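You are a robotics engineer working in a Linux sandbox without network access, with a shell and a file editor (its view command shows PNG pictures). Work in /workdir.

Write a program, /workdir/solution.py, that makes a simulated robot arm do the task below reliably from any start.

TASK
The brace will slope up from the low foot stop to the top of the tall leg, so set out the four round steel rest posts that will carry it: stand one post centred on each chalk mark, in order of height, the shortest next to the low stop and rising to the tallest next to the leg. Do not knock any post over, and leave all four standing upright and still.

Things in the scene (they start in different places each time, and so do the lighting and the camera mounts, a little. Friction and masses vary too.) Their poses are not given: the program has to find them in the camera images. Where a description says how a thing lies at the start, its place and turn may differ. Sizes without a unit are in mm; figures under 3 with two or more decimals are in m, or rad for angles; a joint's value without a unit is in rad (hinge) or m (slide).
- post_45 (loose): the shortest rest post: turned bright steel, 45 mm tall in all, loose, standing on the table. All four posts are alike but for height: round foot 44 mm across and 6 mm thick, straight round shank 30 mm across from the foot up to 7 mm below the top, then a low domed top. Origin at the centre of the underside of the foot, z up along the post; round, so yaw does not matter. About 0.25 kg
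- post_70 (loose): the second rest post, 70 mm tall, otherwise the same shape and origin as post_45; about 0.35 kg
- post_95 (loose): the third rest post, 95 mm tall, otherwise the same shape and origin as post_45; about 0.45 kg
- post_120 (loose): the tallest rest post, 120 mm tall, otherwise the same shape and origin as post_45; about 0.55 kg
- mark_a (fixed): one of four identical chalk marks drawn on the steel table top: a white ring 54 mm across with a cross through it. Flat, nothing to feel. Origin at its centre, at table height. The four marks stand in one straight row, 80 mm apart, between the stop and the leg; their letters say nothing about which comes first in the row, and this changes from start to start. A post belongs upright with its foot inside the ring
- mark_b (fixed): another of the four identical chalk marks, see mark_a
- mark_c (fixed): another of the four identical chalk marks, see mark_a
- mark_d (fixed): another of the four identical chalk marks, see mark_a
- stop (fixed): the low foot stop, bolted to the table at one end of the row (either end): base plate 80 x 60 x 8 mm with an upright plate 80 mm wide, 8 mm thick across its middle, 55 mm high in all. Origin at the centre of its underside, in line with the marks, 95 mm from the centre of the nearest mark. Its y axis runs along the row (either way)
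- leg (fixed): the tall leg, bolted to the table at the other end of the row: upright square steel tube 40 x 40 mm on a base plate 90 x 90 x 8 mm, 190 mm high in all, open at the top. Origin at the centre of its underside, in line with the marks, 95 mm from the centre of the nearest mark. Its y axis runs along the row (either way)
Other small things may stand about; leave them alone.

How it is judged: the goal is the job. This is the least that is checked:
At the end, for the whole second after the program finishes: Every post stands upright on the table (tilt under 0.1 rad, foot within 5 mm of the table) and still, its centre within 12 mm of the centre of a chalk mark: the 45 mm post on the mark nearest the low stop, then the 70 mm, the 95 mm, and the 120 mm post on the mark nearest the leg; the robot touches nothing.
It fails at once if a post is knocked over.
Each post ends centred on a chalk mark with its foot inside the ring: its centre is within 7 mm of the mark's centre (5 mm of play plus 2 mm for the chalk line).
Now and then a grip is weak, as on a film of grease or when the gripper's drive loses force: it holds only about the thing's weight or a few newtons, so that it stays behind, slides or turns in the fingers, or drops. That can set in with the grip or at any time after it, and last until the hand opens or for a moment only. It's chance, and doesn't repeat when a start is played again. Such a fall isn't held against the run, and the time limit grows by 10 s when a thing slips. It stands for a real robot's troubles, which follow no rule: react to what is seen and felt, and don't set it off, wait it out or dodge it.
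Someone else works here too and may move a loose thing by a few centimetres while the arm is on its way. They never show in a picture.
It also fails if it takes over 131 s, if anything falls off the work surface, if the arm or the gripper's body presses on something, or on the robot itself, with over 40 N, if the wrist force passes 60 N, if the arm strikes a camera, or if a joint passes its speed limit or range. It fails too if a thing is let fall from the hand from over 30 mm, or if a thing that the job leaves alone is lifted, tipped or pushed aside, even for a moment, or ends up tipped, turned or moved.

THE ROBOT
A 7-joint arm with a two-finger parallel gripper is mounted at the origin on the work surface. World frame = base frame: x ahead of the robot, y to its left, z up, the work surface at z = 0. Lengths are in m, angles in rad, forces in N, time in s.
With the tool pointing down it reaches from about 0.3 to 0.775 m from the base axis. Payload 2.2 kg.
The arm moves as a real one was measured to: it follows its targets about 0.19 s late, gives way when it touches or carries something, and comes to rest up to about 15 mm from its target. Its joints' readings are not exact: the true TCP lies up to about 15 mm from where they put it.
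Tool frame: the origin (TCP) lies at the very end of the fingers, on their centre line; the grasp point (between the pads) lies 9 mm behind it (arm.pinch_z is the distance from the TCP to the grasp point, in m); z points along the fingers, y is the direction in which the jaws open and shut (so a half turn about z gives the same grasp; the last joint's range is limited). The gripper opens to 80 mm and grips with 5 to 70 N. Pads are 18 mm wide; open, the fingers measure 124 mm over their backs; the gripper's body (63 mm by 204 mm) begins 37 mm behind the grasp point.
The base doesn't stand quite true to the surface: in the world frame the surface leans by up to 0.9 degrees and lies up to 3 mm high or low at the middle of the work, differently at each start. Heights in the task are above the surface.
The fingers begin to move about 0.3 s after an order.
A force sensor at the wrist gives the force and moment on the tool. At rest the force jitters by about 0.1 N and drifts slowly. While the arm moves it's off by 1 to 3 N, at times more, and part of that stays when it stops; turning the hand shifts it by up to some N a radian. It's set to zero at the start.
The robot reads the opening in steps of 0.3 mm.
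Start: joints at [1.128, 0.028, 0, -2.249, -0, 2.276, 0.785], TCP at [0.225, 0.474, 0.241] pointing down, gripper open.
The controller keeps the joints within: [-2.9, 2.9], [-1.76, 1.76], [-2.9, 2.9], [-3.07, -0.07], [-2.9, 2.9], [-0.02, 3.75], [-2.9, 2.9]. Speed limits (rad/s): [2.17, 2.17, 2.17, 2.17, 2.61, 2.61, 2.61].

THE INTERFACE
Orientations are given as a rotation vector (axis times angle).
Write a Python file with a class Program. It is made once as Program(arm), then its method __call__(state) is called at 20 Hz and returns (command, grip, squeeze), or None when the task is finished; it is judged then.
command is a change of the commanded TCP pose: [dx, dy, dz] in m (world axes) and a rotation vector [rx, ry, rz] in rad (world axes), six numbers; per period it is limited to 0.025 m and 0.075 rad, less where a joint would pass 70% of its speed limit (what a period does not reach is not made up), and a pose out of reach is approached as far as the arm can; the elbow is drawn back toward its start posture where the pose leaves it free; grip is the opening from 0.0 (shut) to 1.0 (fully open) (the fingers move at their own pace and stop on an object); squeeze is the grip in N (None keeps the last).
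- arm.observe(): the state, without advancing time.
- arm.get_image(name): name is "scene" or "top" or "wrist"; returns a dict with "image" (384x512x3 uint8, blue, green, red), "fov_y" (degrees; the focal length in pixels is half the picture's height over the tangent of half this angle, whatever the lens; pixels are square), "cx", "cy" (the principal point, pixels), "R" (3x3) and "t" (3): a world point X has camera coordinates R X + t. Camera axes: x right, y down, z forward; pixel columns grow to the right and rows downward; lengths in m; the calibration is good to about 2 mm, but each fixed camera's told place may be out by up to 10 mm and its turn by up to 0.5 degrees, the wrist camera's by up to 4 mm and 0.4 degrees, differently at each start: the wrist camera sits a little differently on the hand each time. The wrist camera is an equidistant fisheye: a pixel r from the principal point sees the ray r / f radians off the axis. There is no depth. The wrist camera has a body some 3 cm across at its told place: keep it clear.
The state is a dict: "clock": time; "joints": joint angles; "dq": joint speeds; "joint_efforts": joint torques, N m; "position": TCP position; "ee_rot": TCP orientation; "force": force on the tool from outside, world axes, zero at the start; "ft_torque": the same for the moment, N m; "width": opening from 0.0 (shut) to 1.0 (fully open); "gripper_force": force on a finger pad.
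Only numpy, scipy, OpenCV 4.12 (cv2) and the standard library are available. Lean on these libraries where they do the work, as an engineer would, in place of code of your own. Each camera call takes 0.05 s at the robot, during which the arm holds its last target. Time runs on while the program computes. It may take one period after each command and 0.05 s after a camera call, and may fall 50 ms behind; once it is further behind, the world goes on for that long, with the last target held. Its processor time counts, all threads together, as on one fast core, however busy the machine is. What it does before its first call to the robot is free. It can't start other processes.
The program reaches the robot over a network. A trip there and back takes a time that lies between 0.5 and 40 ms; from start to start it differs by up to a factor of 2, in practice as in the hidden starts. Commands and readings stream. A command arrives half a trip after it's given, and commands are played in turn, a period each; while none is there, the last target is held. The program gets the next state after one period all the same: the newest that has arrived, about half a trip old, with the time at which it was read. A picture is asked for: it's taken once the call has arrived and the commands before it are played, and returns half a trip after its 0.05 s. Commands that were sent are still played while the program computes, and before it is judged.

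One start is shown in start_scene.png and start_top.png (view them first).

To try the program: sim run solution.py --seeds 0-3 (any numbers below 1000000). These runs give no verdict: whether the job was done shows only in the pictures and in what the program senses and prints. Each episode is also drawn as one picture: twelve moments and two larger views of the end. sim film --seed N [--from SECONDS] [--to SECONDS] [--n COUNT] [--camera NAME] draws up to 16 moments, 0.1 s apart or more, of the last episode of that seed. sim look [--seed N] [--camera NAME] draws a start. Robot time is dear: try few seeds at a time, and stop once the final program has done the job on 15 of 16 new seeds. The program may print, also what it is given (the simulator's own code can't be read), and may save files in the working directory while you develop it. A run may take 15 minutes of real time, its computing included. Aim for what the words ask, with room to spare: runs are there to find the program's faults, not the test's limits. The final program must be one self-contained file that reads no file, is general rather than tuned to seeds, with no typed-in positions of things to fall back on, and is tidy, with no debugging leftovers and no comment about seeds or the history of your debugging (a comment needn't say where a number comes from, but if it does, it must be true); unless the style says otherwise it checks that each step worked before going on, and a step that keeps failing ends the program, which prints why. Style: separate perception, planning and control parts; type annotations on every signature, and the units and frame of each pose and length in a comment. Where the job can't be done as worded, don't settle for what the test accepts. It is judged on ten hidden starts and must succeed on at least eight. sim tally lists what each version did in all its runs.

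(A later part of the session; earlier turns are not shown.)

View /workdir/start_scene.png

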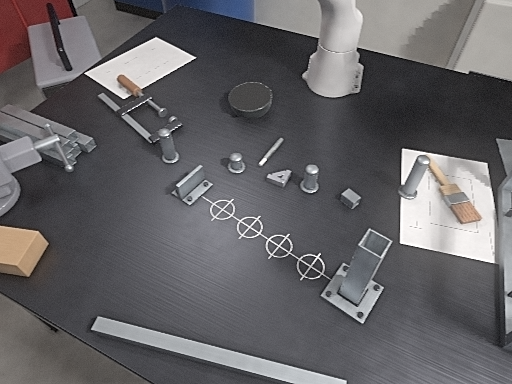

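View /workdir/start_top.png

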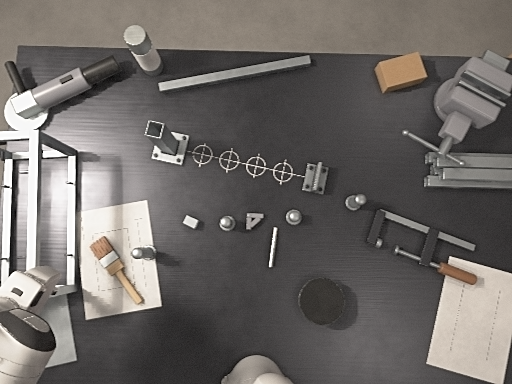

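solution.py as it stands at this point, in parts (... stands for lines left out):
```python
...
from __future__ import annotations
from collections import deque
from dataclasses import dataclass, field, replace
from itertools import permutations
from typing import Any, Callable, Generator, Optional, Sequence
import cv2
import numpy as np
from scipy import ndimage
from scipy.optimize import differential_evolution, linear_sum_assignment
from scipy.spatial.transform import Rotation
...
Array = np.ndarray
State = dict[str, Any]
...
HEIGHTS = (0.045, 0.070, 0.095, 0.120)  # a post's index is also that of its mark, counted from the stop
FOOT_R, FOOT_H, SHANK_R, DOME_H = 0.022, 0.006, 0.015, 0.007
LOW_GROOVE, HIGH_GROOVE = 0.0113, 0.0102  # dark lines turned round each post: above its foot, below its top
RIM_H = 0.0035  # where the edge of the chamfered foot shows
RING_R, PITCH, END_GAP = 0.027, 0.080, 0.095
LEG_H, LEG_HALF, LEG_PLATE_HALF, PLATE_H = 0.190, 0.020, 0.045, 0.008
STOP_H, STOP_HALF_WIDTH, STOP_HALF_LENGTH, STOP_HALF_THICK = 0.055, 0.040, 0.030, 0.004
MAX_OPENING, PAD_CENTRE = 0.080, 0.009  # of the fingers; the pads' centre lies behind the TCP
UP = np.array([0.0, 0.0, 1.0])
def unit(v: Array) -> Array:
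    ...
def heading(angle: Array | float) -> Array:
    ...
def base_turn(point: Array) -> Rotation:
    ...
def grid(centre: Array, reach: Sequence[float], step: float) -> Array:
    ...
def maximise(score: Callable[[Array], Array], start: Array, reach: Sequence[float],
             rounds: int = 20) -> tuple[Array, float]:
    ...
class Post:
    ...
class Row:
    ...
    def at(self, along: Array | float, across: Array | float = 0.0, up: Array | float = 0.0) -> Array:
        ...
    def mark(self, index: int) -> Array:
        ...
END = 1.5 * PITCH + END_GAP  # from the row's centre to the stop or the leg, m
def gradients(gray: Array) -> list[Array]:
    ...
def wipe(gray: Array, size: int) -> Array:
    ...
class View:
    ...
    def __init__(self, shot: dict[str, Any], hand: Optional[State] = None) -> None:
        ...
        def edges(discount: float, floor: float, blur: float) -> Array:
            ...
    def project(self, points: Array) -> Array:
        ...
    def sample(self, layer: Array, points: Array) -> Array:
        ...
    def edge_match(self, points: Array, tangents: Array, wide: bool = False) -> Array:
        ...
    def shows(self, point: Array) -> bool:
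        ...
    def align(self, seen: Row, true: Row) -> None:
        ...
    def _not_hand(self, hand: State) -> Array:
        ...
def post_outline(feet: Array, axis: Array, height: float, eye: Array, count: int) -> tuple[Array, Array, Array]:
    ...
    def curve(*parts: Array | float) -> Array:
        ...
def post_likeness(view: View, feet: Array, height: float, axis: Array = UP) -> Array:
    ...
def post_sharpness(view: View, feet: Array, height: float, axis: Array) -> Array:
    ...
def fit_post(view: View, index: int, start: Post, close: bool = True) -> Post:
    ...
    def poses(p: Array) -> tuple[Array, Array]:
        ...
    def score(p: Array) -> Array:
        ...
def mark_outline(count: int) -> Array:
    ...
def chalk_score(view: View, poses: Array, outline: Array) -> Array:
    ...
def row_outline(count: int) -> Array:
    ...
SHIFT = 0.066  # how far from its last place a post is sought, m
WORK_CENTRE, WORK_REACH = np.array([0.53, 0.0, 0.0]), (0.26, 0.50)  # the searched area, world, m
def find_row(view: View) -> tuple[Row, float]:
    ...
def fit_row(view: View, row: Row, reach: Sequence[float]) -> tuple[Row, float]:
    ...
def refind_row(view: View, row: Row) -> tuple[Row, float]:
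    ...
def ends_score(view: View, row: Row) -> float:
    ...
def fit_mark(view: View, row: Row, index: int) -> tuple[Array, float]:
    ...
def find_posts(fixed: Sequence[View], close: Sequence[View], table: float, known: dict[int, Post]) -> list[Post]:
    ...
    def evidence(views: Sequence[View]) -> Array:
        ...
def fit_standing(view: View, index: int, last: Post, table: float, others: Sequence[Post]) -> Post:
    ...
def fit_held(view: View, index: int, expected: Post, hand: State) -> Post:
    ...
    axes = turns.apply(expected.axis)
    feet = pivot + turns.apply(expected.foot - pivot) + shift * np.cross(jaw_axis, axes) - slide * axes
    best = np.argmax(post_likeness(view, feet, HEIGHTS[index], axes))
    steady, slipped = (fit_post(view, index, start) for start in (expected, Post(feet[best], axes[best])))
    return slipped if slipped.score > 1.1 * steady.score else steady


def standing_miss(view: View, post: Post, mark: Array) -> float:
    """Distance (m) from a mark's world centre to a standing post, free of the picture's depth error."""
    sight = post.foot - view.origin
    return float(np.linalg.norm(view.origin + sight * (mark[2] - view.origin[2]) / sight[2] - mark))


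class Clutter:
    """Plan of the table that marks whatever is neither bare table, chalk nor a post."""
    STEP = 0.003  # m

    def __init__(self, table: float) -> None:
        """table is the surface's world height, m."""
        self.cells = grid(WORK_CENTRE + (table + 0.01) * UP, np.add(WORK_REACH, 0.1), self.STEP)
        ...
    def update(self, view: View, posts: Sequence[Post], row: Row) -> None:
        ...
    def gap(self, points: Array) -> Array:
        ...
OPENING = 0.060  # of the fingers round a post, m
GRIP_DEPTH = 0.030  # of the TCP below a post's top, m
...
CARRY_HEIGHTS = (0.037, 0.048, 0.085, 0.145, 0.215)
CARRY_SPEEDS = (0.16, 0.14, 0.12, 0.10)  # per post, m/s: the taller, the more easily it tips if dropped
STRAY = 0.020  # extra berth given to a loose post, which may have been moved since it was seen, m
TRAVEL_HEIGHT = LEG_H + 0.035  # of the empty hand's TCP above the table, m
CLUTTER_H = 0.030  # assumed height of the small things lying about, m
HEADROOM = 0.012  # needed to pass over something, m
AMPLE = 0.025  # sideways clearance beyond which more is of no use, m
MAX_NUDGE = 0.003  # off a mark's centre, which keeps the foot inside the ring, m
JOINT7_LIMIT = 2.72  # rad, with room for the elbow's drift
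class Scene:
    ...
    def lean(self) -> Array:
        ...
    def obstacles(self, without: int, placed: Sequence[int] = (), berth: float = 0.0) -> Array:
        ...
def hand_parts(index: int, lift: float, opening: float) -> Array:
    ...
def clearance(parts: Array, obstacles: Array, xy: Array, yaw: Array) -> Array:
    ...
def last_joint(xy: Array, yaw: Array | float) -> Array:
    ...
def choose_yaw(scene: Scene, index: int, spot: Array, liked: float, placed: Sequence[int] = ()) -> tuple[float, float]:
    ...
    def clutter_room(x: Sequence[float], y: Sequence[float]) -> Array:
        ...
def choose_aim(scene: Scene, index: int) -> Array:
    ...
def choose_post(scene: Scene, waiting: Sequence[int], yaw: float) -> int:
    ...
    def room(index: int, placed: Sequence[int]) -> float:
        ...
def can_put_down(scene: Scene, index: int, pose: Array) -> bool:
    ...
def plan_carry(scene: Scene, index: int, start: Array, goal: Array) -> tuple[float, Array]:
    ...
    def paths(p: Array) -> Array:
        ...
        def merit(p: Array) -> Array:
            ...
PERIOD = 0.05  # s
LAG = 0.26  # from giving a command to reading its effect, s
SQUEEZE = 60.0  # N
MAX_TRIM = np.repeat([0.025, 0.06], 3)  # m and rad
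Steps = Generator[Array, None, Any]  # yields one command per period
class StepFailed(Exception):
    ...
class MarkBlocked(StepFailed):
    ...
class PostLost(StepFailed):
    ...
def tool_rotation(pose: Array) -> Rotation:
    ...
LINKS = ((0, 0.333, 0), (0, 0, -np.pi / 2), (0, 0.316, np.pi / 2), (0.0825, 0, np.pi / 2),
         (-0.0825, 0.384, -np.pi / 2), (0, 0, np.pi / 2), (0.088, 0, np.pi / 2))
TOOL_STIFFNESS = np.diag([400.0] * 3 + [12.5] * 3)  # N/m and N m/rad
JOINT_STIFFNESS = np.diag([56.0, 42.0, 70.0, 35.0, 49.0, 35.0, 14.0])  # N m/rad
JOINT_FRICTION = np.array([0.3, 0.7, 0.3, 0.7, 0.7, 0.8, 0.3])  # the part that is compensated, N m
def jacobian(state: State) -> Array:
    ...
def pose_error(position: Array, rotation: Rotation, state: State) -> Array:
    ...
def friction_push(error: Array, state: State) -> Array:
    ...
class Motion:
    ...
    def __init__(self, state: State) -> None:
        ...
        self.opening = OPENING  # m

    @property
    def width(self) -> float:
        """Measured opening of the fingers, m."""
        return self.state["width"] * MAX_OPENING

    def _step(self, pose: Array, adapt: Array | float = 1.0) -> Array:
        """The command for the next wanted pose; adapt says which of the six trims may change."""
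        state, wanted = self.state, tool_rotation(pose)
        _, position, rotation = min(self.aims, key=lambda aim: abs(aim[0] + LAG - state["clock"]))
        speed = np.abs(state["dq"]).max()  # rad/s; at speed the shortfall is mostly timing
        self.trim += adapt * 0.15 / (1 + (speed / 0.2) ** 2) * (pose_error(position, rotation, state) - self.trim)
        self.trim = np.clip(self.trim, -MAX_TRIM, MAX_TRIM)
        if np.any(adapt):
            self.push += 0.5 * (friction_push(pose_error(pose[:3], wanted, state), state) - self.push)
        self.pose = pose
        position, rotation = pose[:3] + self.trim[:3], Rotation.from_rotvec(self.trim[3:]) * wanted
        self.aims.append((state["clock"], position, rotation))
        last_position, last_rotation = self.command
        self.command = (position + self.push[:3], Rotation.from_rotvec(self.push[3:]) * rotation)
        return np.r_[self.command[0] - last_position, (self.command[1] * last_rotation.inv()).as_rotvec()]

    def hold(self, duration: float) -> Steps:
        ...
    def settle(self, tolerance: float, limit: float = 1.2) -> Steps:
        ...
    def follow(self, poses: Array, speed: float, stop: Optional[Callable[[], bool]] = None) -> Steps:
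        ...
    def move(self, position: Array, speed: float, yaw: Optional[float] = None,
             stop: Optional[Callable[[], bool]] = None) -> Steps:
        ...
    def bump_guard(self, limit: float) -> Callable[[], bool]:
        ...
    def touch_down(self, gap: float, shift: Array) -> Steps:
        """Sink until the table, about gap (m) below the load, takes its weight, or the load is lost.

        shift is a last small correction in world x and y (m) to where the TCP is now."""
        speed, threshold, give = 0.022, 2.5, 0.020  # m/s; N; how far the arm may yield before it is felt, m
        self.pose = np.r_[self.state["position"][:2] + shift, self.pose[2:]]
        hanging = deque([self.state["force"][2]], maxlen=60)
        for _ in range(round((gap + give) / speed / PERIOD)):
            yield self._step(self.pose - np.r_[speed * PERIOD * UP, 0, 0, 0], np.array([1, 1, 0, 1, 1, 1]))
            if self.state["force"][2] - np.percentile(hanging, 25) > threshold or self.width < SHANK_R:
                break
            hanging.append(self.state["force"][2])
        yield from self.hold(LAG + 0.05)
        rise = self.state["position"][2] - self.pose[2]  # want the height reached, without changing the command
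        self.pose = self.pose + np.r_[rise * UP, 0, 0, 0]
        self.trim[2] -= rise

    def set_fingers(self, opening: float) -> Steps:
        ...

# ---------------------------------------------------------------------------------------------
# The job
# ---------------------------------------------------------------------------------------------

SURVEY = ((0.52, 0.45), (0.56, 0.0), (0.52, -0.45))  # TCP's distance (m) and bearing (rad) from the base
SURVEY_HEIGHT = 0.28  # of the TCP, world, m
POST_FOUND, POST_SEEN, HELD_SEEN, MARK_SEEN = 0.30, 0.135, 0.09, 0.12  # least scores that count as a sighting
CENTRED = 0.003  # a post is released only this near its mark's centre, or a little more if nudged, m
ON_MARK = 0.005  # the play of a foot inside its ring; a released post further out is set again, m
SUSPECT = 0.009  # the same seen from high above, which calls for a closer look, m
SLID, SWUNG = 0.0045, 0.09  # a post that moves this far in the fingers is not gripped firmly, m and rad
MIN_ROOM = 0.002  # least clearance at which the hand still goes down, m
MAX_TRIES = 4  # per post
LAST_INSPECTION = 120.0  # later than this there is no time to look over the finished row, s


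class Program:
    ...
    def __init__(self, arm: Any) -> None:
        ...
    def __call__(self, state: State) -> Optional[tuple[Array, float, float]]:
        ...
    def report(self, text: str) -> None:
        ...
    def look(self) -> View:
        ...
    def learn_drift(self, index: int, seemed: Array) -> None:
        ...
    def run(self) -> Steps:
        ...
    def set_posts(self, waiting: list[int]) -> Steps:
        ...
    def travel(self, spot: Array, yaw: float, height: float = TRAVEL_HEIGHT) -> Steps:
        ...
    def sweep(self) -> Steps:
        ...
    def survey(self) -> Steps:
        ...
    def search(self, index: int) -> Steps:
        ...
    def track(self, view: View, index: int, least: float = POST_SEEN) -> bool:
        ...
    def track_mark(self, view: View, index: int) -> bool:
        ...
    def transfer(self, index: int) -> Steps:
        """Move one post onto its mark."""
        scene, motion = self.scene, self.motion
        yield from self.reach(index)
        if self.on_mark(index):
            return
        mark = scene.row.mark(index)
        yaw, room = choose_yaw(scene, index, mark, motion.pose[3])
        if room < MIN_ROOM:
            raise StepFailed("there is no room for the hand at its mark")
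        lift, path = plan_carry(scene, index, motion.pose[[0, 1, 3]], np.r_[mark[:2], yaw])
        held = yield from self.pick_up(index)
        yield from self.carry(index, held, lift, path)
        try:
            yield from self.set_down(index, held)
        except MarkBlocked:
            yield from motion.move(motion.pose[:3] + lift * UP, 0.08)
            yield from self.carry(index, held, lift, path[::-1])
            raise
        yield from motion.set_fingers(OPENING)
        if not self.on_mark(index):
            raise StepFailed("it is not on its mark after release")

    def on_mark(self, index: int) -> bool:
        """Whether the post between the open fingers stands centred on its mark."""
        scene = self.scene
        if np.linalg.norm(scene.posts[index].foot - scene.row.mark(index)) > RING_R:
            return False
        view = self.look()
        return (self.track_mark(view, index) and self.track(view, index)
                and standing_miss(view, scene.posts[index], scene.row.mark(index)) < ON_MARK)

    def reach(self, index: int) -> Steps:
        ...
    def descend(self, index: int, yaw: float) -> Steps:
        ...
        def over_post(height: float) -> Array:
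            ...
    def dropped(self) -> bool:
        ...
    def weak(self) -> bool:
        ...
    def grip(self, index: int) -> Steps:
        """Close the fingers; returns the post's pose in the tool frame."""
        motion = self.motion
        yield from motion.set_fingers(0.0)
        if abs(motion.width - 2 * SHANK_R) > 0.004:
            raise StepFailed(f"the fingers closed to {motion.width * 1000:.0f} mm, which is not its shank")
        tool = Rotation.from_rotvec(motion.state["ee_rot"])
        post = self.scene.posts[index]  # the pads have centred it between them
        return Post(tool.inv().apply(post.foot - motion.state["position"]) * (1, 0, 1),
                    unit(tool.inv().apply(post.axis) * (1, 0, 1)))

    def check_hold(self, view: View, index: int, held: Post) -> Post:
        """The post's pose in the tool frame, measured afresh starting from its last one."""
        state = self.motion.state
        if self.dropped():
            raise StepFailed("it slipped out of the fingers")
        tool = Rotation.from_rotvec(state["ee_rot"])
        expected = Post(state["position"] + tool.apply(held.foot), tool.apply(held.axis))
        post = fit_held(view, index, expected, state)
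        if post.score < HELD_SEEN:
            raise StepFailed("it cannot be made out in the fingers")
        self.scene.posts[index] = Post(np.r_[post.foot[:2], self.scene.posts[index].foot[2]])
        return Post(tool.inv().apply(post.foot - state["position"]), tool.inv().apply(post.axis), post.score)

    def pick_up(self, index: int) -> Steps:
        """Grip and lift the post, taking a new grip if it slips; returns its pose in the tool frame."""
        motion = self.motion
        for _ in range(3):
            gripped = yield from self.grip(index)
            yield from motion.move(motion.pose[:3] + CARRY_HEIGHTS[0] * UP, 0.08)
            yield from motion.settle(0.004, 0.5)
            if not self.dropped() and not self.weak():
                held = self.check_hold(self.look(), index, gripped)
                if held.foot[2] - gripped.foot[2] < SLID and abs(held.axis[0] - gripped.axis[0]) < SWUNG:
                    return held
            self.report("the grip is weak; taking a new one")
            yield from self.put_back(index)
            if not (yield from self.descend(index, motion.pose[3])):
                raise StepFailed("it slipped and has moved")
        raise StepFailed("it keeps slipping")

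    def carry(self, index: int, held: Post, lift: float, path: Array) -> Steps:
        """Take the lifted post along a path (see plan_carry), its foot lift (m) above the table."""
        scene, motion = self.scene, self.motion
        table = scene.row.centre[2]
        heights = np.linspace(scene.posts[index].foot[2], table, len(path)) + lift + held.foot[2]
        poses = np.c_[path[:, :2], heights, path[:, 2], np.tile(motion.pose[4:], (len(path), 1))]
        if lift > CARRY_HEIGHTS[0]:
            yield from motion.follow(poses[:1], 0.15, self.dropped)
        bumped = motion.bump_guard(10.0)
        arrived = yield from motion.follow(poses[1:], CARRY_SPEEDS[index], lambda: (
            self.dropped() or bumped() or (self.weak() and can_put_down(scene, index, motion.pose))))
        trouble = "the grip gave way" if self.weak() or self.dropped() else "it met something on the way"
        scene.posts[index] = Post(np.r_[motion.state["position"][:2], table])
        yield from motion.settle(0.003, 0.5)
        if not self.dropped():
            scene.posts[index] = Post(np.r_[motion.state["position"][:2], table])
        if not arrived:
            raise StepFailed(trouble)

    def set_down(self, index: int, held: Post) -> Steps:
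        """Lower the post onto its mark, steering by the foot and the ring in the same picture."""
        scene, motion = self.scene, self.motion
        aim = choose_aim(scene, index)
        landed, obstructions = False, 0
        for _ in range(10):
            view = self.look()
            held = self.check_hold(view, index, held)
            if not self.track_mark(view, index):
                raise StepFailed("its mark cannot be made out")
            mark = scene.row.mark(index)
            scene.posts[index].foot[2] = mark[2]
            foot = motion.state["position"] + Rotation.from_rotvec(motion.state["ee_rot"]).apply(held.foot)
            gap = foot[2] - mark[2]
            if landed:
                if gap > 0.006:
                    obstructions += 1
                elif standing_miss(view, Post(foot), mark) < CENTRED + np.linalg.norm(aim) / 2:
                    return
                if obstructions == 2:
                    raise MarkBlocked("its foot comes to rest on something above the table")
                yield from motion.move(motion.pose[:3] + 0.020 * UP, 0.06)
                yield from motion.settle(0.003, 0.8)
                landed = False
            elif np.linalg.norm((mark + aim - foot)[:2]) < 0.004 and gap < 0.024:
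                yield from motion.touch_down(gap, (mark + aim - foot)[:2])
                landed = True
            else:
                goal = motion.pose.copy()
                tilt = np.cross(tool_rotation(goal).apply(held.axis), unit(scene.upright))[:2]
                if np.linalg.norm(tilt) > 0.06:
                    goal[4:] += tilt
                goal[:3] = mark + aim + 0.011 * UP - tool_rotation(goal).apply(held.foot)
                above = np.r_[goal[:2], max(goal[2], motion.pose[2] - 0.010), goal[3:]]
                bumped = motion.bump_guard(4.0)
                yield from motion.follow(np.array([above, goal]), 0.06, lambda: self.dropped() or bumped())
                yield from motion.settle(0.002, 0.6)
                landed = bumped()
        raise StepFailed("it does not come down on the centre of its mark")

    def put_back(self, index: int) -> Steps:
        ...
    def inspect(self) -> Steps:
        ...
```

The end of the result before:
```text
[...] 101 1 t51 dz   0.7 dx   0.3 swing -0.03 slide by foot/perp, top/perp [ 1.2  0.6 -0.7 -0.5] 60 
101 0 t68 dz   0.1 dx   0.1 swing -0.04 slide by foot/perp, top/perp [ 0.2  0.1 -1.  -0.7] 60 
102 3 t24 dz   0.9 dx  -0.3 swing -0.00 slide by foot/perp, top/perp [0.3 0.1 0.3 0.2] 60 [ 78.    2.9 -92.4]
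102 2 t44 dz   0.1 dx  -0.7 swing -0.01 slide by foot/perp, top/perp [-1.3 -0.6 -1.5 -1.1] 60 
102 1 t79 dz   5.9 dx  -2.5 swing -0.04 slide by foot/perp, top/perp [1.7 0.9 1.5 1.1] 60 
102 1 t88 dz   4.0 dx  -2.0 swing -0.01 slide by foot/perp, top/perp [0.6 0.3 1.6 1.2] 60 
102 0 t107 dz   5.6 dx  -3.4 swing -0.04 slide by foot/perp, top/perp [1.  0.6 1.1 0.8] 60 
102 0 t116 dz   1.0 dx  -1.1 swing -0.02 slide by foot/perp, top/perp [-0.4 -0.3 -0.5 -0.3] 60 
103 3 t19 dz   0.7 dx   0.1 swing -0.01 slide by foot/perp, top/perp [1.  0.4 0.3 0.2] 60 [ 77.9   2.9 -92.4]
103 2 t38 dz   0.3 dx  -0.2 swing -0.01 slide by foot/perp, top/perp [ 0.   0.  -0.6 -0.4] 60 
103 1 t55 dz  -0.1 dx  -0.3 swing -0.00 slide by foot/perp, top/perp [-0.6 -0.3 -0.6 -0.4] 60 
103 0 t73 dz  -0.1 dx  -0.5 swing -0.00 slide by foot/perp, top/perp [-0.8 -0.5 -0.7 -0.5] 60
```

```bash
cd /workdir && cat > t11.py <<'EOF'
import sys,pickle
from solution import *
for k in sys.argv[1:]:
    R=pickle.load(open(f'data/run{k}.pkl','rb')); ev=[e for e in R['ev'] if e[0] in('fit_held','fit_standing','fit_mark')]
    for j,(a,b) in enumerate(zip(ev,ev[1:])):
        if a[0]=='fit_standing' and b[0]=='fit_held' and a[2]==b[2]:
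            i=a[2]; sb=R['shots'][b[1]][2]; ta=R['shots'][a[1]][2]['clock']
            L=[l for l in R['log'] if ta<l[0]['clock']<sb['clock'] and l[3]==0]
            z0=L[0][1][2]; g=[l for l in L if abs(l[1][2]-z0)<1e-6][-1][0]
            T=Rotation.from_rotvec(g['ee_rot']).inv(); gf=T.apply(a[3]-g['position'])*(1,0,1); ga=unit(T.apply(a[4])*(1,0,1))
            last=None
            for c,d in zip(ev[j+1:],ev[j+2:]):
                if c[0]=='fit_standing': break
                if c[0]=='fit_held' and d[0]=='fit_mark' and c[1]==d[1]: last=c,d
            if last is None: continue
            c,d=last; _,sh,s=R['shots'][c[1]]; v=View(sh,s); tool=Rotation.from_rotvec(s['ee_rot']); T=tool.inv()
            p=fit_held(v,i,Post(s['position']+tool.apply(gf),tool.apply(ga)),s)
            eye=T.apply(v.origin-s['position']); h=HEIGHTS[i]-HIGH_GROOVE
            old=gf+h*ga-eye; new=T.apply(p.foot+h*p.axis-s['position'])-eye
            sl=new[2]*old[0]/new[0]-old[2]
            true=T.apply(d[3]-s['position'])[2]
            print(k,i,f"gap: recorded {1000*(c[3][2]-d[3][2]):5.1f} refit {1000*(p.foot[2]-d[3][2]):5.1f} grip {1000*(true-gf[2]):5.1f} grip+slide {1000*(true-gf[2]-sl):5.1f} score {p.score:.2f} {c[5]:.2f}")
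EOF
python3 t11.py 1 2 3 12 13 14 16 100 101 102 103; python3 - <<'EOF'
import pickle,numpy as np
R=pickle.load(open('/workdir/data/run103.pkl','rb'))
print([(e[1],e[2],round(e[5],2)) for e in R['ev'] if e[0]=='fit_held'])
EOF
```

```text
1 3 gap: recorded  -1.6 refit  -0.2 grip   0.9 grip+slide   0.5 score 0.21 0.21
1 2 gap: recorded  -0.4 refit  -0.3 grip   0.7 grip+slide   0.8 score 0.18 0.18
1 1 gap: recorded   0.3 refit   0.3 grip  -0.5 grip+slide  -0.2 score 0.16 0.16
1 0 gap: recorded  -1.2 refit  -1.2 grip  -0.6 grip+slide  -0.0 score 0.14 0.14
1 2 gap: recorded  -0.6 refit   0.1 grip  -1.0 grip+slide  -0.6 score 0.17 0.17
1 1 gap: recorded   0.5 refit   0.4 grip  -1.3 grip+slide  -1.0 score 0.16 0.16
1 0 gap: recorded  -1.1 refit  -1.1 grip   1.9 grip+slide   1.1 score 0.18 0.18
2 3 gap: recorded  -1.8 refit  -1.9 grip  -1.6 grip+slide  -1.6 score 0.28 0.28
2 2 gap: recorded  -1.8 refit  -1.9 grip  -2.5 grip+slide  -1.6 score 0.26 0.25
2 1 gap: recorded  -1.9 refit  -1.8 grip   0.4 grip+slide   0.7 score 0.20 0.20
2 0 gap: recorded  -0.4 refit  -0.3 grip  -0.4 grip+slide   0.2 score 0.21 0.20
2 3 gap: recorded  -2.5 refit  -2.8 grip  -3.0 grip+slide  -3.0 score 0.26 0.25
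2 0 gap: recorded  -0.1 refit  -0.1 grip  -0.1 grip+slide   0.3 score 0.19 0.18
2 3 gap: recorded  -2.2 refit  -2.2 grip  -2.5 grip+slide  -2.5 score 0.26 0.26
3 3 gap: recorded  -0.6 refit  -0.8 grip  -0.7 grip+slide  -0.7 score 0.25 0.24
3 2 gap: recorded  -1.4 refit  -1.4 grip  -1.3 grip+slide  -1.5 score 0.26 0.25
3 1 gap: recorded  -0.9 refit  -0.8 grip  -0.9 grip+slide  -0.9 score 0.23 0.22
12 3 gap: recorded  -1.0 refit  -1.0 grip   0.3 grip+slide   1.0 score 0.26 0.26
12 2 gap: recorded  -1.8 refit  -1.8 grip  -1.5 grip+slide  -1.6 score 0.27 0.27
12 1 gap: recorded  -1.5 refit  -2.5 grip  -1.2 grip+slide  -0.6 score 0.20 0.20
12 0 gap: recorded  15.3 refit  15.3 grip  15.5 grip+slide  15.9 score 0.20 0.20
13 3 gap: recorded  -0.2 refit  -0.4 grip   0.9 grip+slide   1.4 score 0.23 0.23
13 2 gap: recorded  -1.3 refit  -1.3 grip  -0.3 grip+slide   0.0 score 0.22 0.22
13 1 gap: recorded   0.4 refit   0.3 grip   0.3 grip+slide   0.4 score 0.20 0.20
13 0 gap: recorded  -0.4 refit  -0.4 grip   0.2 grip+slide   0.9 score 0.20 0.20
14 3 gap: recorded  -7.9 refit   0.1 grip   0.3 grip+slide   1.1 score 0.23 0.21
14 2 gap: recorded  -0.6 refit  -0.6 grip  -0.8 grip+slide  -0.9 score 0.23 0.23
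14 1 gap: recorded  -0.5 refit  -0.6 grip  -0.4 grip+slide  -0.4 score 0.20 0.20
14 0 gap: recorded  -0.3 refit  -0.2 grip  -0.6 grip+slide   0.1 score 0.21 0.21
16 3 gap: recorded   0.1 refit   0.1 grip   0.3 grip+slide   1.3 score 0.21 0.21
16 2 gap: recorded  -0.2 refit  -0.2 grip   1.0 grip+slide   1.3 score 0.20 0.20
16 1 gap: recorded  -0.9 refit  -0.9 grip   2.5 grip+slide   0.6 score 0.20 0.20
16 0 gap: recorded  -0.8 refit   0.3 grip   6.3 grip+slide   1.5 score 0.16 0.17
100 3 gap: recorded  -0.5 refit  -0.5 grip   0.0 grip+slide   0.8 score 0.22 0.22
100 2 gap: recorded  -0.8 refit  -0.9 grip  -0.6 grip+slide  -0.7 score 0.24 0.24
100 1 gap: recorded  -1.6 refit  -1.6 grip  -1.4 grip+slide  -1.4 score 0.20 0.20
100 0 gap: recorded  -1.6 refit  -1.6 grip  -1.2 grip+slide  -0.6 score 0.21 0.21
101 2 gap: recorded  -1.4 refit  -1.6 grip  -1.8 grip+slide  -1.7 score 0.22 0.22
101 3 gap: recorded  -0.9 refit  -0.9 grip   0.1 grip+slide   0.6 score 0.25 0.25
101 1 gap: recorded  -1.3 refit  -0.5 grip  -0.1 grip+slide  -0.1 score 0.23 0.24
101 0 gap: recorded  -2.2 refit  -2.2 grip  -2.1 grip+slide  -1.3 score 0.21 0.21
102 3 gap: recorded  -3.1 refit  -3.0 grip  -1.7 grip+slide  -2.1 score 0.25 0.25
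102 2 gap: recorded  10.3 refit  16.7 grip  17.5 grip+slide  18.0 score 0.21 0.22
102 1 gap: recorded  -5.9 refit  -5.8 grip  -1.8 grip+slide  -3.8 score 0.20 0.20
102 0 gap: recorded  -1.6 refit  -1.5 grip   0.0 grip+slide  -0.3 score 0.18 0.18
103 3 gap: recorded  -1.0 refit  -1.0 grip  -1.0 grip+slide  -1.3 score 0.22 0.22
103 2 gap: recorded  -0.8 refit  -0.8 grip  -0.4 grip+slide  -0.4 score 0.20 0.20
103 1 gap: recorded  -1.6 refit  -1.7 grip  -1.4 grip+slide  -1.3 score 0.19 0.19
103 0 gap: recorded  -0.3 refit  -0.3 grip   0.0 grip+slide   0.0 score 0.10 0.10
[(8, 3, 0.2), (9, 3, 0.2), (10, 3, 0.21), (11, 3, 0.22), (16, 2, 0.18), (17, 2, 0.19), (18, 2, 0.17), (19, 2, 0.2), (24, 1, 0.19), (25, 1, 0.2), (26, 1, 0.2), (27, 1, 0.19), (32, 0, 0.18), (33, 0, 0.16), (34, 0, 0.12), (35, 0, 0.1)]
```

```bash
cd /workdir && cp solution.py sol_v100.py && cat > e11.py <<'EOF'
exec(open('ed.py').read())
cut('def standing_miss(','class Clutter:','''def sighted_at(view: View, point: Array, level: float) -> Array:
    """Where the line of sight through a world point (m) meets a world height (m).

    One picture gives a thing's bearing much more exactly than its distance."""
    sight = point - view.origin
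    return view.origin + sight * (level - view.origin[2]) / sight[2]


def measure_hold(view: View, index: int, gripped: Post, hand: State) -> Post:
    """A held post's pose in the tool frame (m), given the one in which it was gripped.

    How far it has slid is judged by the bearing of its top, and that fixes the distance of its foot."""
    tool = Rotation.from_rotvec(hand["ee_rot"])
    expected = Post(hand["position"] + tool.apply(gripped.foot), tool.apply(gripped.axis))
    post = fit_held(view, index, expected, hand)
    before, now = (tool.inv().apply(p.foot + (HEIGHTS[index] - HIGH_GROOVE) * p.axis - view.origin)
                   for p in (expected, post))
    slide = now[2] * before[0] / now[0] - before[2]
    foot = sighted_at(view, post.foot, (expected.foot - slide * post.axis)[2])
    return Post(tool.inv().apply(foot - hand["position"]), tool.inv().apply(post.axis), post.score)


''')
cut('    def check_hold(','    def pick_up(','''    def check_hold(self, view: View, index: int, gripped: Post) -> Post:
        """The post's present pose in the tool frame (m), given the one in which it was gripped."""
        state = self.motion.state
        if self.dropped():
            raise StepFailed("it slipped out of the fingers")
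        held = measure_hold(view, index, gripped, state)
        if held.score < HELD_SEEN:
            raise StepFailed("it cannot be made out in the fingers")
        self.scene.posts[index] = Post(np.r_[self.motion.to_world(held.foot)[:2], self.scene.posts[index].foot[2]])
        return held

''')
rep('''    def _step(self, pose''','''    def to_world(self, point: Array) -> Array:
        """Where a point in the tool frame is in the world, m."""
        return self.state["position"] + Rotation.from_rotvec(self.state["ee_rot"]).apply(point)

    def _step(self, pose''')
rep('''                    return held
            self.report("the grip''','''                    return gripped
            self.report("the grip''')
rep('returns its pose in the tool frame."""\n        motion = self.motion\n        for _ in range(3)','returns its pose in the tool frame, m."""\n        motion = self.motion\n        for _ in range(3)')
rep("returns the post's pose in the tool frame.","returns the post's pose in the tool frame, m.")
rep('''        held = yield from self.pick_up(index)
        yield from self.carry(index, held, lift, path)
        try:
            yield from self.set_down(index, held)
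''','''        gripped = yield from self.pick_up(index)
        yield from self.carry(index, gripped, lift, path)
        try:
            yield from self.set_down(index, gripped)
''')
rep("self.carry(index, held, lift, path[::-1])","self.carry(index, gripped, lift, path[::-1])")
rep('''    def carry(self, index: int, held: Post, lift: float, path: Array) -> Steps:
        """Take the lifted post along a path (see plan_carry), its foot lift (m) above the table."""''','''    def carry(self, index: int, gripped: Post, lift: float, path: Array) -> Steps:
        """Take the gripped post (tool frame) along a path (see plan_carry), its foot lift (m) above the table."""''')
rep("+ lift + held.foot[2]","+ lift + gripped.foot[2]")
cut('    def set_down(','                if obstructions == 2:','''    def set_down(self, index: int, gripped: Post) -> Steps:
        """Lower the gripped post (tool frame) onto its mark, steering by foot and ring in the same picture."""
        scene, motion = self.scene, self.motion
        aim = choose_aim(scene, index)
        landed, obstructions = False, 0
        misjudged = 0.0  # how much higher the foot seems than it is, known once it has touched the table, m
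        for _ in range(10):
            view = self.look()
            held = self.check_hold(view, index, gripped)
            if not self.track_mark(view, index):
                raise StepFailed("its mark cannot be made out")
            mark = scene.row.mark(index)
            scene.posts[index].foot[2] = mark[2]
            foot = motion.to_world(held.foot)
            obstructed = landed and foot[2] - mark[2] > 0.006
            if landed and not obstructed:
                misjudged = foot[2] - mark[2]
            foot = sighted_at(view, foot, foot[2] - misjudged)
            gap = foot[2] - mark[2]
            if landed:
                if not obstructed and np.linalg.norm(foot - mark) < CENTRED + np.linalg.norm(aim) / 2:
                    return
                obstructions += obstructed
''')
rep('''                goal[:3] = mark + aim + 0.011 * UP - tool_rotation(goal).apply(held.foot)
''','''                goal[:3] = mark + aim + 0.011 * UP - tool_rotation(goal).apply(motion.to_tool(foot))
''')
rep('''    def _step(self, pose''','''    def to_tool(self, point: Array) -> Array:
        """Where a world point is in the tool frame, m."""
        return Rotation.from_rotvec(self.state["ee_rot"]).inv().apply(point - self.state["position"])

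    def _step(self, pose''')
rep('''        return Post(tool.inv().apply(post.foot - motion.state["position"]) * (1, 0, 1),
                    unit(tool.inv().apply(post.axis) * (1, 0, 1)))
''','''        return Post(motion.to_tool(post.foot) * (1, 0, 1), unit(tool.inv().apply(post.axis) * (1, 0, 1)))
''')
rep('''        return (self.track_mark(view, index) and self.track(view, index)
                and standing_miss(view, scene.posts[index], scene.row.mark(index)) < ON_MARK)
''','''        if not (self.track_mark(view, index) and self.track(view, index)):
            return False
        mark = scene.row.mark(index)
        return bool(np.linalg.norm(sighted_at(view, scene.posts[index].foot, mark[2]) - mark) < ON_MARK)
''')
rep("SLID, SWUNG = 0.0045, 0.09","SLID, SWUNG = 0.0025, 0.09")
rep("0.30, 0.135, 0.09, 0.12","0.30, 0.135, 0.07, 0.12")
rep("speed, threshold, give = 0.022, 2.5, 0.020","speed, threshold, give = 0.022, 2.5, 0.025")
save()
EOF
python3 e11.py; python3 -m pyflakes solution.py; awk 'length>120' solution.py; sed -n '/def set_down/,/def put_back/p' solution.py
cat >> wrap.txt <<'EOF'
def standing_miss(view,post,mark): return float(np.linalg.norm(sighted_at(view,post.foot,mark[2])-mark))
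EOF
sed -i 's/^O=\[\]/O=[]\nstanding_miss=lambda v,p,m: float(np.linalg.norm(sighted_at(v,p.foot,m[2])-m))/' sm.py
cat > t12.py <<'EOF'
import sys,pickle
from solution import *
out=[]
for k in sys.argv[1:]:
    R=pickle.load(open(f'data/run{k}.pkl','rb')); ev=[e for e in R['ev'] if e[0] in('fit_held','fit_standing')]
    for a,b in zip(ev,ev[1:]):
        if a[0]=='fit_standing' and b[0]=='fit_held' and a[2]==b[2]:
            i=a[2]; _,sh,sb=R['shots'][b[1]]; ta=R['shots'][a[1]][2]['clock']
            L=[l for l in R['log'] if ta<l[0]['clock']<sb['clock'] and l[3]==0]
            z0=L[0][1][2]; g=[l for l in L if abs(l[1][2]-z0)<1e-6][-1][0]
            T=Rotation.from_rotvec(g['ee_rot']).inv(); G=Post(T.apply(a[3]-g['position'])*(1,0,1),unit(T.apply(a[4])*(1,0,1)))
            h=measure_hold(View(sh,sb),i,G,sb); out.append((round(float(h.foot[2]-G.foot[2])*1000,1),k,i))
print(sorted(out)[:3],sorted(out)[-8:],len(out))
EOF
python3 t12.py 1 2 3 12 13 14 16 100 101 102 103
python3 - <<'EOF'
import pickle,cv2,numpy as np
R=pickle.load(open('/workdir/data/run103.pkl','rb'))
cv2.imwrite('/workdir/m2.png',np.hstack([R['shots'][n][1]['image'] for n in (34,35,36)]))
EOF
```

View /workdir/m2.png

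```text
    def set_down(self, index: int, gripped: Post) -> Steps:
        """Lower the gripped post (tool frame) onto its mark, steering by foot and ring in the same picture."""
        scene, motion = self.scene, self.motion
        aim = choose_aim(scene, index)
        landed, obstructions = False, 0
        misjudged = 0.0  # how much higher the foot seems than it is, known once it has touched the table, m
        for _ in range(10):
            view = self.look()
            held = self.check_hold(view, index, gripped)
            if not self.track_mark(view, index):
                raise StepFailed("its mark cannot be made out")
            mark = scene.row.mark(index)
            scene.posts[index].foot[2] = mark[2]
            foot = motion.to_world(held.foot)
            obstructed = landed and foot[2] - mark[2] > 0.006
            if landed and not obstructed:
                misjudged = foot[2] - mark[2]
            foot = sighted_at(view, foot, foot[2] - misjudged)
            gap = foot[2] - mark[2]
            if landed:
                if not obstructed and np.linalg.norm(foot - mark) < CENTRED + np.linalg.norm(aim) / 2:
                    return
                obstructions += obstructed
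                if obstructions == 2:
                    raise MarkBlocked("its foot comes to rest on something above the table")
                yield from motion.move(motion.pose[:3] + 0.020 * UP, 0.06)
                yield from motion.settle(0.003, 0.8)
                landed = False
            elif np.linalg.norm((mark + aim - foot)[:2]) < 0.004 and gap < 0.024:
                yield from motion.touch_down(gap, (mark + aim - foot)[:2])
                landed = True
            else:
                goal = motion.pose.copy()
                tilt = np.cross(tool_rotation(goal).apply(held.axis), unit(scene.upright))[:2]
                if np.linalg.norm(tilt) > 0.06:
                    goal[4:] += tilt
                goal[:3] = mark + aim + 0.011 * UP - tool_rotation(goal).apply(motion.to_tool(foot))
                above = np.r_[goal[:2], max(goal[2], motion.pose[2] - 0.010), goal[3:]]
                bumped = motion.bump_guard(4.0)
                yield from motion.follow(np.array([above, goal]), 0.06, lambda: self.dropped() or bumped())
                yield from motion.settle(0.002, 0.6)
                landed = bumped()
        raise StepFailed("it does not come down on the centre of its mark")

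    def put_back(self, index: int) -> Steps:
[(-1.5, '102', 2), (-1.5, '2', 1), (-1.1, '1', 2)] [(0.3, '102', 3), (0.3, '103', 3), (0.5, '1', 0), (0.6, '1', 1), (1.0, '102', 0), (1.3, '102', 1), (1.5, '102', 1), (2.4, '16', 1)] 51
```

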